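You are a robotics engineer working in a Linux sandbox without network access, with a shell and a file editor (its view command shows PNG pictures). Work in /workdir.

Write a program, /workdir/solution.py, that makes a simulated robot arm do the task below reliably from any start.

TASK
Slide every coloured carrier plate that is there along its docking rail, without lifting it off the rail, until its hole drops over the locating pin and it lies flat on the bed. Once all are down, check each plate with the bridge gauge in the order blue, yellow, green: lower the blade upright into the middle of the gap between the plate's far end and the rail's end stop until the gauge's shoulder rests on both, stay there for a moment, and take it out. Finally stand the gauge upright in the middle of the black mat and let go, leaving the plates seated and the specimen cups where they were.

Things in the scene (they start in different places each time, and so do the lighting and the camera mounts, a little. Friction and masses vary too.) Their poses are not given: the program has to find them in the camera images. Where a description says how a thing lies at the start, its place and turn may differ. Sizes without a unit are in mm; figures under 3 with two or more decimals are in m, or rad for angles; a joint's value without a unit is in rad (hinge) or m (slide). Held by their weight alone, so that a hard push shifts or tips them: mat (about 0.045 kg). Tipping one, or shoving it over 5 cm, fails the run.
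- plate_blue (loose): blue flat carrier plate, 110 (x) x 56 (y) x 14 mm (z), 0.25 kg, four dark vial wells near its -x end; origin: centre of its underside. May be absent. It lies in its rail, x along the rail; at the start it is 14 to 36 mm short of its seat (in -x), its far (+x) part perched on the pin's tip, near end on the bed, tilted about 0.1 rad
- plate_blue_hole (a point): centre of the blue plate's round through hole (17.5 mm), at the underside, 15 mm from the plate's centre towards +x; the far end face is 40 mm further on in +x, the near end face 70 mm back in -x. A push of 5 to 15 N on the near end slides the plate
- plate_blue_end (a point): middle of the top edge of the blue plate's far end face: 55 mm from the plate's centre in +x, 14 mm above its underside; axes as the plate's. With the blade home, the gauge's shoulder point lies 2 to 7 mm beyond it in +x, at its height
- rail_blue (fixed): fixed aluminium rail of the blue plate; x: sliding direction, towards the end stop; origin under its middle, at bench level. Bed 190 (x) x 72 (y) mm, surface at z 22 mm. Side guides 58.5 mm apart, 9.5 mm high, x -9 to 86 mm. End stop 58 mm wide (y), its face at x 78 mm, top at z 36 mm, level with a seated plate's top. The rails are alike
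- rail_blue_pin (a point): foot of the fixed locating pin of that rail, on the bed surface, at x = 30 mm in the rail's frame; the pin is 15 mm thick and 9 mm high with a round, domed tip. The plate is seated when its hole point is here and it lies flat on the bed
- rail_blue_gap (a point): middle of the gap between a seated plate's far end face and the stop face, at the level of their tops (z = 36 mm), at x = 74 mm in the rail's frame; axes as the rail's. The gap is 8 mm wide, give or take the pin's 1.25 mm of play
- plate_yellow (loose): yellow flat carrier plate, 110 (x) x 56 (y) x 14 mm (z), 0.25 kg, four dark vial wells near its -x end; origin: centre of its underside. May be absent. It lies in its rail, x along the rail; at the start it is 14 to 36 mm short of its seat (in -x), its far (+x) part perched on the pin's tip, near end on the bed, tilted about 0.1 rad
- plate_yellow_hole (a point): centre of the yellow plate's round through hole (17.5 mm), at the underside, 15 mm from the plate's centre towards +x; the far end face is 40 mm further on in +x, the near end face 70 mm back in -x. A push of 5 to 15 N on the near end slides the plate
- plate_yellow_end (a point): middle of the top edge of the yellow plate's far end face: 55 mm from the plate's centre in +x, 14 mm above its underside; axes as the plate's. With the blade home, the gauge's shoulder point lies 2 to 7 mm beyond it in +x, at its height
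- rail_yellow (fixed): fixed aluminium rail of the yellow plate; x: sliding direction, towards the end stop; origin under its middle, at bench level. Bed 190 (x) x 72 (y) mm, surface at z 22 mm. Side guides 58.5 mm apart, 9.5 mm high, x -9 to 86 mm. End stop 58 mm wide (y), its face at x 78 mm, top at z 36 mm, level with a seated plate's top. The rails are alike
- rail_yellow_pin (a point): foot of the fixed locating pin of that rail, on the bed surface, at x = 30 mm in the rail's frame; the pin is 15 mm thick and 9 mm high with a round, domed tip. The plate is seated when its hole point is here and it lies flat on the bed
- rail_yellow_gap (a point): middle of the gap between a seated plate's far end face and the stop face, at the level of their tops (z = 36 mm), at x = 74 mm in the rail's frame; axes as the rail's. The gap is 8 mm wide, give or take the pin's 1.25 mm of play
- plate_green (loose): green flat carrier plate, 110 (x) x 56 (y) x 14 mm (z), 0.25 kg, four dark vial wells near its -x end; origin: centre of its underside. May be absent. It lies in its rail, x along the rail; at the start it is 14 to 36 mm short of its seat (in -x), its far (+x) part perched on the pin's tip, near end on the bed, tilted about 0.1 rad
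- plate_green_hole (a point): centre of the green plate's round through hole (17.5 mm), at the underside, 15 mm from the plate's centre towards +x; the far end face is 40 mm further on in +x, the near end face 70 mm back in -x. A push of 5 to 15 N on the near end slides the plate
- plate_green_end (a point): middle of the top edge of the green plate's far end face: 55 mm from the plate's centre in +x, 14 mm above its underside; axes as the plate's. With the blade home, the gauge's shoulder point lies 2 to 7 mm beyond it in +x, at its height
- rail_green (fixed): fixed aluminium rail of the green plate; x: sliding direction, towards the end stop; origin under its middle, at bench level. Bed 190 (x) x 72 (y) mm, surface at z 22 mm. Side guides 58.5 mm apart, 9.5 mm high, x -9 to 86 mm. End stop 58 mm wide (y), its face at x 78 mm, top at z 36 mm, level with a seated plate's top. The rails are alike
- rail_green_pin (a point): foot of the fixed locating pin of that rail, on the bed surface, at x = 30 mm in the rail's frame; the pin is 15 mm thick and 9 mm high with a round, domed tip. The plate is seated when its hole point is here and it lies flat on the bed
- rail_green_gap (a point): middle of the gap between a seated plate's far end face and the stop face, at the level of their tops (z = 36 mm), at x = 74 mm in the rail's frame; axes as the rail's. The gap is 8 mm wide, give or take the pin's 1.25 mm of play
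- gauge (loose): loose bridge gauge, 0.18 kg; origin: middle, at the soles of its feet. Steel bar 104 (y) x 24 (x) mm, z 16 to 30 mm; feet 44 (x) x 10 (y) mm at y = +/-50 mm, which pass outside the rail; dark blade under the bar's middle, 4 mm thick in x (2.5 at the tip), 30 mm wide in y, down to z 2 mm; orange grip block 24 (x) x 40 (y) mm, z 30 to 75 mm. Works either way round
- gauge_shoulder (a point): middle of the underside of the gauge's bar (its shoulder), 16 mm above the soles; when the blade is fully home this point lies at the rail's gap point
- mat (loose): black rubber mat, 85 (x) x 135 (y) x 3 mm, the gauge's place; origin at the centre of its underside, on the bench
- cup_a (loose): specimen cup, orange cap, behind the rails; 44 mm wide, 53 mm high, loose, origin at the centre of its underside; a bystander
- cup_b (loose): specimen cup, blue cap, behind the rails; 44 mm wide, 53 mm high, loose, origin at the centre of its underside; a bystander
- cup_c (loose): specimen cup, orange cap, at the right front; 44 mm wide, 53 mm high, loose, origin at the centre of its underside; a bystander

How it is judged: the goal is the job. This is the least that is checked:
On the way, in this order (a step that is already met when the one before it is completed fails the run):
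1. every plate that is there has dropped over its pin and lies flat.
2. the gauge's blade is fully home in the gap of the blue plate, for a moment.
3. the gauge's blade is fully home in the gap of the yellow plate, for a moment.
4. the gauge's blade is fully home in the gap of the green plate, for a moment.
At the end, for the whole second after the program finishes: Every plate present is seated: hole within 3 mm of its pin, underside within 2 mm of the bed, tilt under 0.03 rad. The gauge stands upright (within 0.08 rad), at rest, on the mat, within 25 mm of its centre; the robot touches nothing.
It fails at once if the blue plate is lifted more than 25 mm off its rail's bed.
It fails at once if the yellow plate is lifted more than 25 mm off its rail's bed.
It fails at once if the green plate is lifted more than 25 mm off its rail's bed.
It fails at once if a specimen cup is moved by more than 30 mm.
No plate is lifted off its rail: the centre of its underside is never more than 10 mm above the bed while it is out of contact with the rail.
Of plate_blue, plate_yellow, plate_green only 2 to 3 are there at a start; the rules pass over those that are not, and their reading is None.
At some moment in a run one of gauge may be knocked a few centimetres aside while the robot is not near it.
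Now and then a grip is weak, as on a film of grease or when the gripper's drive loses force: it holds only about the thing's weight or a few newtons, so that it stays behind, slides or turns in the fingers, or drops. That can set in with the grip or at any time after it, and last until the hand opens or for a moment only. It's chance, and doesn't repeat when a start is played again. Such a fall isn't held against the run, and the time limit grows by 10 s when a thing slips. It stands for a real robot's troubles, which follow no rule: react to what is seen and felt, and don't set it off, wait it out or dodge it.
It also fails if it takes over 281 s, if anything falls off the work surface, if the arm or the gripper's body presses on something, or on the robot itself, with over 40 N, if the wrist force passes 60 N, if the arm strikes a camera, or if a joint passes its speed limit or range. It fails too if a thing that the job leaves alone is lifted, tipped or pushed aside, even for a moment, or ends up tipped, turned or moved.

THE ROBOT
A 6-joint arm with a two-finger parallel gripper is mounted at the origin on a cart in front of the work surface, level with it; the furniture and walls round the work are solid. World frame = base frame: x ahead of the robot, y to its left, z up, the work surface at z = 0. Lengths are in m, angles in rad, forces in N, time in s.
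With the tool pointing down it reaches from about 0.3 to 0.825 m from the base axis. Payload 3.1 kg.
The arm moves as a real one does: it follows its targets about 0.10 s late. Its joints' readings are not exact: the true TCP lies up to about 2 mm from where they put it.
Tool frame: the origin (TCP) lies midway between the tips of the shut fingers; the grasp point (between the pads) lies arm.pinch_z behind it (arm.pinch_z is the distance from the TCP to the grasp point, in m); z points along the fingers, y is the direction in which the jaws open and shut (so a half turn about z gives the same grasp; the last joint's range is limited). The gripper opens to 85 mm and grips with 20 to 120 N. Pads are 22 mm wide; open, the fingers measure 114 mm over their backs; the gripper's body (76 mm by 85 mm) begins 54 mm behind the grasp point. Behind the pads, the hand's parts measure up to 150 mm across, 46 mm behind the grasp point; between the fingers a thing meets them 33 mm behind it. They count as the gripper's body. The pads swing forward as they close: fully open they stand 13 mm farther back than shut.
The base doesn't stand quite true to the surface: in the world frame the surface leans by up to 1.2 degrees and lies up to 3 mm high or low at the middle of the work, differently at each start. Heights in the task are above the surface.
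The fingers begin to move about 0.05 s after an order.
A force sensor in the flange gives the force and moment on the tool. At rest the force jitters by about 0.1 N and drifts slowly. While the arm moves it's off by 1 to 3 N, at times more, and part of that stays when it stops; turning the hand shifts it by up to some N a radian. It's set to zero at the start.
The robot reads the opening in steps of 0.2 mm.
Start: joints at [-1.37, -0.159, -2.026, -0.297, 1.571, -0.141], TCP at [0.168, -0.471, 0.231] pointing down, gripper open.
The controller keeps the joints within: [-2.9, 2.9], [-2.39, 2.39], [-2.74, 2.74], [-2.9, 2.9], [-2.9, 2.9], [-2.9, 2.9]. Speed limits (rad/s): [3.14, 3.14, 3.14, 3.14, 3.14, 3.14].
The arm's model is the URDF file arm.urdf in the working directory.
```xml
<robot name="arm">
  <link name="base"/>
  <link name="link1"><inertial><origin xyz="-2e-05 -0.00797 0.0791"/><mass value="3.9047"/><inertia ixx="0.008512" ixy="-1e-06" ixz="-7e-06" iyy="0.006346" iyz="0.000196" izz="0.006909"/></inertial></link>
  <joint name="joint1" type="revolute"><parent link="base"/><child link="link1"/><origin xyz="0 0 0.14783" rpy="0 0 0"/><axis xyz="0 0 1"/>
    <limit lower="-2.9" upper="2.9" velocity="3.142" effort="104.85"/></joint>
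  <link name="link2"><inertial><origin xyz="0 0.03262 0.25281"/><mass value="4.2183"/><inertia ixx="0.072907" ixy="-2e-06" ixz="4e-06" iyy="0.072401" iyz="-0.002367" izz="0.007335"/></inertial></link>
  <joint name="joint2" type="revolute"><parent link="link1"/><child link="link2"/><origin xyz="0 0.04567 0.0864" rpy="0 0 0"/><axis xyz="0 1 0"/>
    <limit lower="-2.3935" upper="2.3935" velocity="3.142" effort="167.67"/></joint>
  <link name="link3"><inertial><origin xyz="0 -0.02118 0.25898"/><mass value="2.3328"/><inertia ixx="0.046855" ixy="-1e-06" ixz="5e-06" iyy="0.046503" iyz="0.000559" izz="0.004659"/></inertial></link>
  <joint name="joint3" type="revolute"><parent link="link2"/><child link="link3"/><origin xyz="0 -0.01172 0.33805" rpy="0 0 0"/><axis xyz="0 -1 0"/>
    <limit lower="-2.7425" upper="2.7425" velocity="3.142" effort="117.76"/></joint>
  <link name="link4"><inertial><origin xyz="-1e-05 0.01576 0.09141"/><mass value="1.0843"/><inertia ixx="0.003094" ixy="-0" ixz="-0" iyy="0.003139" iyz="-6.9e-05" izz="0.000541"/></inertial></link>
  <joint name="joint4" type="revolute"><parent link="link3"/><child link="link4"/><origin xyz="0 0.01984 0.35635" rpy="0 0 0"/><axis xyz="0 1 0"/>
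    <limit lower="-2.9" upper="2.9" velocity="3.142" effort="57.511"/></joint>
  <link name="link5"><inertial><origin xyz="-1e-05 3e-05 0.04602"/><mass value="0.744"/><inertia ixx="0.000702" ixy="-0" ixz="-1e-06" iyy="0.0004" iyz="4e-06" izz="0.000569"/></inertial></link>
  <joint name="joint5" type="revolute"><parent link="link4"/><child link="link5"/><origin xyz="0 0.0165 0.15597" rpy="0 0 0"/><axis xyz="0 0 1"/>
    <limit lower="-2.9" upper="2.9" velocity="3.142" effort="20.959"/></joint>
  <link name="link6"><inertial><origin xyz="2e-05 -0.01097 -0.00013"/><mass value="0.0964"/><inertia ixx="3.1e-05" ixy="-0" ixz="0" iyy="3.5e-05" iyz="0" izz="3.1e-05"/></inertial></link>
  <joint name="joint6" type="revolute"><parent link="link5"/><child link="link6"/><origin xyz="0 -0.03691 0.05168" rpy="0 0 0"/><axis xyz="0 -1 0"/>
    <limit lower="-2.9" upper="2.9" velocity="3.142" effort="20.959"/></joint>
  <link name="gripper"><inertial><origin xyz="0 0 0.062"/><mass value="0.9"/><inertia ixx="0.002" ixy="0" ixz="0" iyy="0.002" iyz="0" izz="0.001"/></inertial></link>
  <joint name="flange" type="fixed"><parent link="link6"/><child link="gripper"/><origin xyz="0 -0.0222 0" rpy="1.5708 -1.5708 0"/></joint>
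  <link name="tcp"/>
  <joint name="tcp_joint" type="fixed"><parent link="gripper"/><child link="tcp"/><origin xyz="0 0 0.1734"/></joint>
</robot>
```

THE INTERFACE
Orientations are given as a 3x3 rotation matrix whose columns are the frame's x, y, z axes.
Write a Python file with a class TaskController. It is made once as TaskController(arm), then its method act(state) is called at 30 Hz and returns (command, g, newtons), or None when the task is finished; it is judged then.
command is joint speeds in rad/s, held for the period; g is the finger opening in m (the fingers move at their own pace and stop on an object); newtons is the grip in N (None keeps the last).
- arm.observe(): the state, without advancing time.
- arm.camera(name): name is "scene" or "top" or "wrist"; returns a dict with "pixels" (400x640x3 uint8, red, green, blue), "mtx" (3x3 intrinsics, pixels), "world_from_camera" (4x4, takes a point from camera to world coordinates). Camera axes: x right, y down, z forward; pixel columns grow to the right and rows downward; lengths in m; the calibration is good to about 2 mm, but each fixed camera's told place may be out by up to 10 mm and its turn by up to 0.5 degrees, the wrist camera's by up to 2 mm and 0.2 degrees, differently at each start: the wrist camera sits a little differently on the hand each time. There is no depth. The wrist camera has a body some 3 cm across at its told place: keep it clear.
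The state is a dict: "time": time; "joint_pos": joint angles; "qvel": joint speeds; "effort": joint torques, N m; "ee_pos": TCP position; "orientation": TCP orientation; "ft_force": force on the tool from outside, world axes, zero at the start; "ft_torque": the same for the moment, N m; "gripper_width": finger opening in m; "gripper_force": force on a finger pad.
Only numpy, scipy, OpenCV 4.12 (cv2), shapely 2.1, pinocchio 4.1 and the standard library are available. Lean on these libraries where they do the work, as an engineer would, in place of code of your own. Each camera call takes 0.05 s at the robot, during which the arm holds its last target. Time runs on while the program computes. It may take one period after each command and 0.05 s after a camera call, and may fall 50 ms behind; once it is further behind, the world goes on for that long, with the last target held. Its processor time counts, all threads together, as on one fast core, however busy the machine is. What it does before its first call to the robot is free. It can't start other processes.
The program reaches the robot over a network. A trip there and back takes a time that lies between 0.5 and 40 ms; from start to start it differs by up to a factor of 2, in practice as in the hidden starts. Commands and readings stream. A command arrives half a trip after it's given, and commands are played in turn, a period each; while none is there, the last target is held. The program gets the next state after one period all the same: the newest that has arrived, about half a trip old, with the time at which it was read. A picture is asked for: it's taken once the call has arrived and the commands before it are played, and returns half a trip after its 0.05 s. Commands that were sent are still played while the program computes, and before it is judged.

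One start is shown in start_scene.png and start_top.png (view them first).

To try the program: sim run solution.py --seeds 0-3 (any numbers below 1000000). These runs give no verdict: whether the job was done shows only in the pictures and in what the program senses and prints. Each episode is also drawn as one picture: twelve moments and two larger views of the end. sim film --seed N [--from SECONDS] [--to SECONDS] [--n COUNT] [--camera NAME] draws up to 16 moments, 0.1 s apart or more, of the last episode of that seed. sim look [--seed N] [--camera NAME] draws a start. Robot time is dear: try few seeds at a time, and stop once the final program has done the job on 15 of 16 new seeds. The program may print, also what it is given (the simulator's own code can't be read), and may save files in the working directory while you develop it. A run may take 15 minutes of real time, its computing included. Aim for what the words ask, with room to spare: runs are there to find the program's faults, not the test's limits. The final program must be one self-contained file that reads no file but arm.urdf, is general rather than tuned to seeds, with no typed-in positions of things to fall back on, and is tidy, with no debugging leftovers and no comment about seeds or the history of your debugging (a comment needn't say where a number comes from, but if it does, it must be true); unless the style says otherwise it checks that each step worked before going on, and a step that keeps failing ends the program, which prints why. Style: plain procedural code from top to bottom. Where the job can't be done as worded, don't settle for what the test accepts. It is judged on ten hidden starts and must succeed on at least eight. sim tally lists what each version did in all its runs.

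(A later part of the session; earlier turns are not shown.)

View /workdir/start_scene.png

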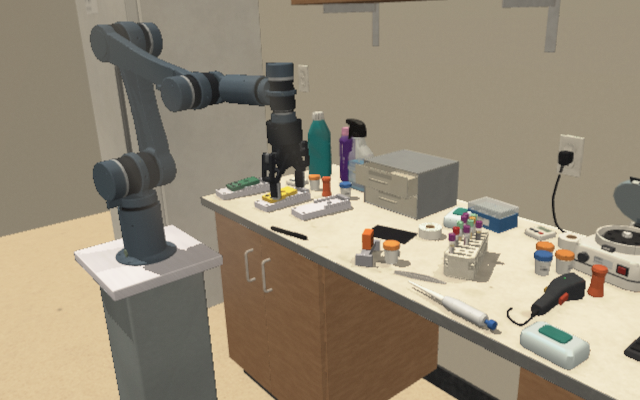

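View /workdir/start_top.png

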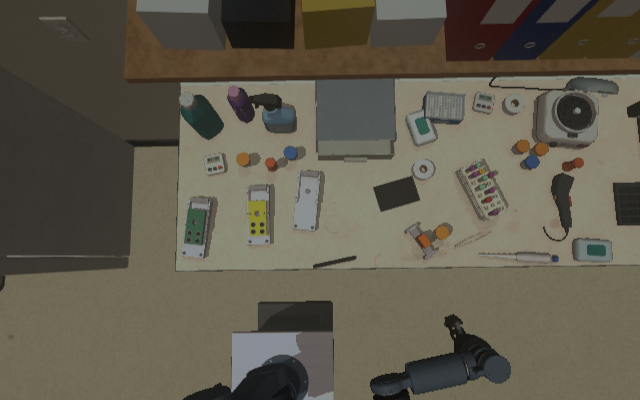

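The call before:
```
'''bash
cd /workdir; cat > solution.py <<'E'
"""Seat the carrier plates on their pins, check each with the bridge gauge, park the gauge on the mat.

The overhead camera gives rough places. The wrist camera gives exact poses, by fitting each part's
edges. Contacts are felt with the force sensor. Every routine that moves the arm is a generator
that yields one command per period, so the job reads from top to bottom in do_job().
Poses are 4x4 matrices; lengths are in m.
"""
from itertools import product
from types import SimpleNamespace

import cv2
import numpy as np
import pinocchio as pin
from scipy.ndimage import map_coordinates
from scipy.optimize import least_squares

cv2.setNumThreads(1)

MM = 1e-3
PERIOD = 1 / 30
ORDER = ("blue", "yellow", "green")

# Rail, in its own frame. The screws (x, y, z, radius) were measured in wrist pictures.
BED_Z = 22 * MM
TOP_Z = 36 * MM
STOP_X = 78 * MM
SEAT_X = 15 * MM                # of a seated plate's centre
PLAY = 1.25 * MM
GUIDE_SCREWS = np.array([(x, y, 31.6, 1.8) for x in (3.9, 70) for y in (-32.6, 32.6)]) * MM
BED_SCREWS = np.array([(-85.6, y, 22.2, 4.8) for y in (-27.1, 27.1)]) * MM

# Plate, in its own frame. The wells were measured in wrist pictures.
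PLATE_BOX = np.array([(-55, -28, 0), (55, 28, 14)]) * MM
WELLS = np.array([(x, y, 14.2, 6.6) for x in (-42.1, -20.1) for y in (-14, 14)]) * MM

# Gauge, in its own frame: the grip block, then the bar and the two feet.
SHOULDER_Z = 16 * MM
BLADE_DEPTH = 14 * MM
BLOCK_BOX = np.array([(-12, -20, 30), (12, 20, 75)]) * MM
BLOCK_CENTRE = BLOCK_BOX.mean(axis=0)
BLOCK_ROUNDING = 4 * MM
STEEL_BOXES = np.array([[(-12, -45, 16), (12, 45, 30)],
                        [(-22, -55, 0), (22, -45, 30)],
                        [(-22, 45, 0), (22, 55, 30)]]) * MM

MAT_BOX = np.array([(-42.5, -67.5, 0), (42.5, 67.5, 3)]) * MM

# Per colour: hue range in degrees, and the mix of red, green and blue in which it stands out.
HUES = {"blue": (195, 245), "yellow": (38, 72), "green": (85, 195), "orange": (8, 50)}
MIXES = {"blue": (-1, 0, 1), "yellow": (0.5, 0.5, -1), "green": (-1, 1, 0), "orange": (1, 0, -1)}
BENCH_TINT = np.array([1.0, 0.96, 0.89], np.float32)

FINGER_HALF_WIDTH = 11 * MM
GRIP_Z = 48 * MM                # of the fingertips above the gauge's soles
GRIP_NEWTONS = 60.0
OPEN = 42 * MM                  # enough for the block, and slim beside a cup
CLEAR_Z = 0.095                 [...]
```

```text
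0 b  0.12 y 0.22 H 217 S 0.73 | y  0.01 y-0.05 H  49 S 0.72 | g  0.13 y 0.09 H 150 S 0.46 |  [ 0.48 -0.26] [ 0.54 -0.33] 23.0 0.8 [0.24, 0.33]
1 b -0.02 y 0.15 H 217 S 0.73 | y  0.04 y 0.28 H  55 S 0.73 |                             |  [ 0.62 -0.39] [ 0.52 -0.23] 26.0 0.78 [0.17, 0.41]
2 b  0.06 y-0.06 H 218 S 0.74 | y -0.05 y-0.22 H  49 S 0.75 | g  0.02 y 0.12 H 150 S 0.47 |  [ 0.6  -0.38] [ 0.45 -0.38] 26.0 0.83 [0.11, 0.32]
3 b -0.14 y-0.23 H 217 S 0.73 | y  0.11 y 0.11 H  48 S 0.65 |                             |  [ 0.6 -0.4] [ 0.45 -0.32] 24.0 0.76 [0.28, 0.47]
4 b  0.08 y 0.19 H 214 S 0.68 | y  0.17 y 0.08 H  57 S 0.72 | g  0.00 y-0.09 H 137 S 0.39 |  [ 0.58 -0.37] [ 0.42 -0.3 ] 33.0 0.76 [0.27, 0.42]
5 b -0.15 y-0.20 H 218 S 0.68 | y -0.15 y-0.04 H  56 S 0.64 | g -0.00 y 0.24 H 140 S 0.40 |  [ 0.54 -0.38] [ 0.43 -0.42] 32.0 0.74 [0.21, 0.3]
6 b  0.15 y-0.13 H 220 S 0.50 | y  0.01 y 0.01 H  56 S 0.61 | g -0.17 y 0.17 H 139 S 0.33 |  [ 0.64 -0.26] [ 0.45 -0.3 ] 34.0 0.67 [0.24, 0.36]
7                             | y  0.13 y 0.05 H  58 S 0.68 | g -0.08 y-0.23 H 151 S 0.45 |  [ 0.57 -0.43] [ 0.44 -0.33] 32.0 0.76 [0.18, 0.41]
8 b  0.16 y 0.24 H 216 S 0.68 | y -0.12 y-0.19 H  56 S 0.64 | g -0.09 y-0.03 H 139 S 0.37 |  [ 0.58 -0.37] [ 0.43 -0.33] 34.0 0.76 [0.16, 0.33]
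9 b  0.06 y-0.13 H 218 S 0.72 | y -0.18 y 0.00 H  53 S 0.72 | g -0.17 y 0.11 H 153 S 0.42 |  [ 0.46 -0.44] [ 0.43 -0.28] 34.0 0.69 [0.26, 0.31]
10 b  0.03 y 0.14 H 220 S 0.58 |                             | g  0.05 y 0.32 H 148 S 0.34 |  [ 0.47 -0.4 ] [ 0.51 -0.21] 24.0 0.71 [0.19, 0.36]
11 b -0.13 y 0.06 H 217 S 0.73 | y  0.15 y-0.07 H  52 S 0.76 |                             |  [ 0.57 -0.31] [ 0.42 -0.4 ] 24.0 0.86 [0.25, 0.31]
12 b -0.07 y 0.13 H 216 S 0.73 | y  0.12 y-0.01 H  62 S 0.68 | g -0.17 y-0.15 H 150 S 0.45 |  [ 0.5  -0.28] [ 0.53 -0.39] 34.0 0.75 [0.26, 0.36]
13 b -0.10 y 0.24 H 221 S 0.57 | y  0.16 y-0.14 H  56 S 0.60 |                             |  [ 0.57 -0.29] [ 0.56 -0.45] 24.0 0.71 [0.23, 0.4]
14 b  0.08 y 0.03 H 216 S 0.73 | y  0.03 y 0.20 H  48 S 0.73 | g  0.07 y-0.22 H 151 S 0.44 |  [ 0.54 -0.46] [ 0.47 -0.34] 25.0 0.78 [0.32, 0.49]
15 b  0.06 y 0.14 H 220 S 0.49 | y -0.00 y-0.09 H  55 S 0.55 |                             |  [ 0.62 -0.31] [ 0.47 -0.39] 36.0 0.6 [0.14, 0.47]
16 b  0.02 y 0.10 H 218 S 0.71 | y -0.16 y-0.00 H  57 S 0.71 | g -0.12 y-0.11 H 143 S 0.40 |  [ 0.61 -0.37] [ 0.44 -0.3 ] 30.0 0.76 [0.23, 0.3]
17 b -0.08 y 0.03 H 220 S 0.54 | y  0.10 y-0.10 H  59 S 0.62 |                             |  [ 0.66 -0.28] [ 0.54 -0.39] 25.0 0.69 [0.19, 0.35]
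18                             | y  0.01 y 0.05 H  54 S 0.67 | g  0.15 y-0.09 H 154 S 0.46 |  [ 0.59 -0.29] [ 0.43 -0.42] 24.0 0.78 [0.15, 0.26]
19                             | y -0.04 y 0.04 H  53 S 0.63 | g -0.01 y-0.14 H 152 S 0.38 |  [ 0.54 -0.34] [ 0.44 -0.35] 28.0 0.72 [0.15, 0.43]
20 b -0.03 y-0.15 H 217 S 0.71 | y  0.09 y 0.00 H  47 S 0.76 |                             |  [ 0.6  -0.35] [ 0.44 -0.31] 22.0 0.71 [0.15, 0.44]
21 b  0.03 y 0.16 H 222 S 0.53 |                             | g  0.16 y-0.12 H 143 S 0.35 |  [ 0.5  -0.32] [ 0.42 -0.24] 30.0 0.7 [0.19, 0.4]
22 b -0.02 y 0.05 H 216 S 0.69 | y -0.17 y-0.10 H  56 S 0.66 | g -0.00 y 0.29 H 137 S 0.39 |  [ 0.52 -0.47] [ 0.46 -0.37] 37.0 0.73 [0.27, 0.35]
23                             | y  0.06 y 0.01 H  49 S 0.74 | g -0.18 y-0.13 H 155 S 0.46 |  [ 0.53 -0.4 ] [ 0.48 -0.25] 24.0 0.86 [0.17, 0.38]
24 b  0.00 y-0.06 H 215 S 0.55 | y  0.07 y-0.24 H  57 S 0.68 | g  0.18 y 0.27 H 136 S 0.40 |  [ 0.54 -0.5 ] [ 0.42 -0.41] 39.0 0.76 [0.24, 0.26]
25 b -0.20 y-0.03 H 218 S 0.55 |                             | g -0.07 y-0.13 H 147 S 0.34 |  [ 0.61 -0.28] [ 0.46 -0.29] 22.0 0.73 [0.18, 0.45]
26 b  0.12 y 0.12 H 219 S 0.64 | y  0.03 y 0.23 H  63 S 0.62 | g  0.17 y-0.11 H 149 S 0.39 |  [ 0.59 -0.36] [ 0.44 -0.36] 32.0 0.67 [0.27, 0.32]
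27 b  0.15 y 0.12 H 217 S 0.74 | y -0.09 y-0.02 H  61 S 0.73 | g  0.13 y 0.25 H 152 S 0.46 |  [ 0.59 -0.33] [ 0.45 -0.39] 28.0 0.78 [0.1, 0.48]
28                             | y  0.04 y-0.02 H  52 S 0.71 | g  0.14 y 0.16 H 153 S 0.48 |  [ 0.53 -0.28] [ 0.5 -0.4] 30.0 0.75 [0.28, 0.38]
29 b -0.12 y 0.21 H 217 S 0.74 |                             | g  0.17 y-0.14 H 151 S 0.46 |  [ 0.46 -0.43] [ 0.56 -0.31] 25.0 0.82 [0.15, 0.27]
30 b  0.09 y-0.07 H 218 S 0.62 | y -0.04 y 0.16 H  49 S 0.72 | g  0.13 y-0.18 H 153 S 0.41 |  [ 0.54 -0.37] [ 0.43 -0.34] 25.0 0.81 [0.13, 0.28]
31 b  0.06 y 0.01 H 216 S 0.72 | y  0.17 y-0.11 H  61 S 0.61 | g  0.09 y 0.17 H 153 S 0.41 |  [ 0.64 -0.31] [ 0.51 -0.34] 34.0 0.65 [0.16, 0.38]
32 b  0.09 y 0.26 H 211 S 0.68 | y  0.13 y-0.11 H  57 S 0.71 | g  0.04 y 0.01 H 140 S 0.43 |  [ 0.57 -0.25] [ 0.44 -0.27] 38.0 0.78 [0.11, 0.44]
33 b  0.03 y 0.14 H 214 S 0.72 | y -0.10 y-0.08 H  57 S 0.74 |                             |  [ 0.57 -0.38] [ 0.45 -0.32] 30.0 0.82 [0.14, 0.42]
34 b -0.01 y-0.20 H 222 S 0.50 |                             | g  0.16 y 0.29 H 142 S 0.25 |  [ 0.56 -0.36] [ 0.45 -0.37] 28.0 0.66 [0.22, 0.39]
35                             | y  0.12 y 0.19 H  63 S 0.56 | g  0.17 y-0.14 H 150 S 0.30 |  [ 0.56 -0.44] [ 0.49 -0.28] 24.0 0.65 [0.21, 0.47]
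seed 4: stopped at 77.66 s: the force at the wrist passed 60 N (77.66 s, 1.76 s of it while the program computed)
  peaks (forces smoothed over 0.04 s; joint_speed as a share of its limit): {'wrist_N': 63.96, 'joint_speed': 0.65}
  printed:
    [4.5] rail 2 [ 587.057 -116.004   -0.369    0.002    0.004   -0.021] [1. 1.] plate [-10.411   0.044  25.696   0.002  -0.084   0.001]
    [11.6]   push False 28.1 28.6 F [ 0.2 -0.2 -1.2 -1.1 -1.3 -0.7]
    [13.4]   push True 7.0 11.0 F [ 0.1  0.2 -0.2]
    [16.3] rail 3 [ 586.831 -116.299   -0.544   -0.003    0.006   -0.022] [1. 1.] plate [16.175  0.534 20.872  0.002 -0.018  0.004]
    [16.3] green plate seated
    [18.0] rail 4 [513.808  54.311   0.074  -0.001   0.003   0.138] [1. 1.] plate [-5.687  0.045 26.283  0.01  -0.09   0.001]
    [24.6]   push False 23.5 24.0 F [ 0.  -0.4 -1.8 -1.9 -0.5]
    [26.4]   push True 7.0 11.0 F [-0.  -0.3  0.2]
    [29.2] rail 5 [513.757  54.2     0.287   0.002   0.004   0.138] [1. 1.] plate [16.083  0.277 21.174  0.     0.001  0.006]
    [29.2] yellow plate seated
    [30.7] rail 6 [492.079 171.814   0.086   0.      0.005   0.042] [0.98 1.  ] plate [-13.244   0.067  25.504   0.006  -0.082   0.   ]
    [38.1]   push False 31.1 31.5 F [-0.1 -0.3 -1.3 -0.8 -0.9 -0.1]
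    [39.7]   push True 6.3 11.0 F [ 0.1 -0.6 -0.3]
    [42.6] rail 7 [491.931 171.637  -0.159   0.002   0.004   0.042] [1. 1.] plate [16.164  0.199 21.075  0.    -0.001  0.003]
    [42.6] blue plate seated
    [42.6] bench [ 0.     0.     2.498 -0.     0.005  0.   ]
    [50.3] gauge 11 42 [ 424.282 -315.388    3.355    0.021    0.006    1.995] [0.64 0.81]
    [56.3] held 12 1 [-0.992 -0.459 -0.451 -0.     0.002 -0.002] [1.   0.78]
    [57.5] held 13 1 [-1.007 -0.443 -1.319 -0.011  0.002 -0.003] [1.   0.77]
    [61.5] held 14 1 [-0.987 -0.441 -1.256 -0.009  0.002 -0.002] [0.98 0.75]
    [65.2]   insert True lat [-0.2 -0.3 -0.1  0.   0.1  0.   0.   0.  -0.  -0. ] Fx [ 0.5  0.   0.2 -0.3  0.3  0.2  0.4 -0.7]
    [66.2] held 15 1 [-1.012 -0.406 -1.239 -0.009  0.002 -0.002] [0.98 0.69]
    [66.2]   home True [ 1.361  0.023 -0.153  0.001 -0.005 -0.   ]
    [66.2] blue plate checked
    [67.4] held 16 1 [-0.976 -0.477 -0.33   0.002  0.001 -0.002] [0.96 0.69]
    [69.8] held 17 1 [-0.943 -0.426 -1.439 -0.011  0.002 -0.002] [0.9  0.69]
    [73.5]   insert True lat [-0.2 -0.2 -0.1 -0.  -0.  -0.   0.  -0.  -0.  -0. ] Fx [-0.4 -0.4 -0.7 -0.2 -0.3  0.3  0.3  0.1]
    [74.5] held 18 1 [-0.943 -0.38  -1.35  -0.009  0.002 -0.001] [0.88 0.65]
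    [74.5]   home True [ 1.236 -0.223 -0.424 -0.    -0.004 -0.   ]
    [74.5] yellow plate checked
    [75.7] held 19 1 [-0.903 -0.488 -0.626 -0.002  0.001 -0.002] [0.87 0.71]
seed 4 drawn, picture: /workdir/pics/film_4_4.png
1 run
```

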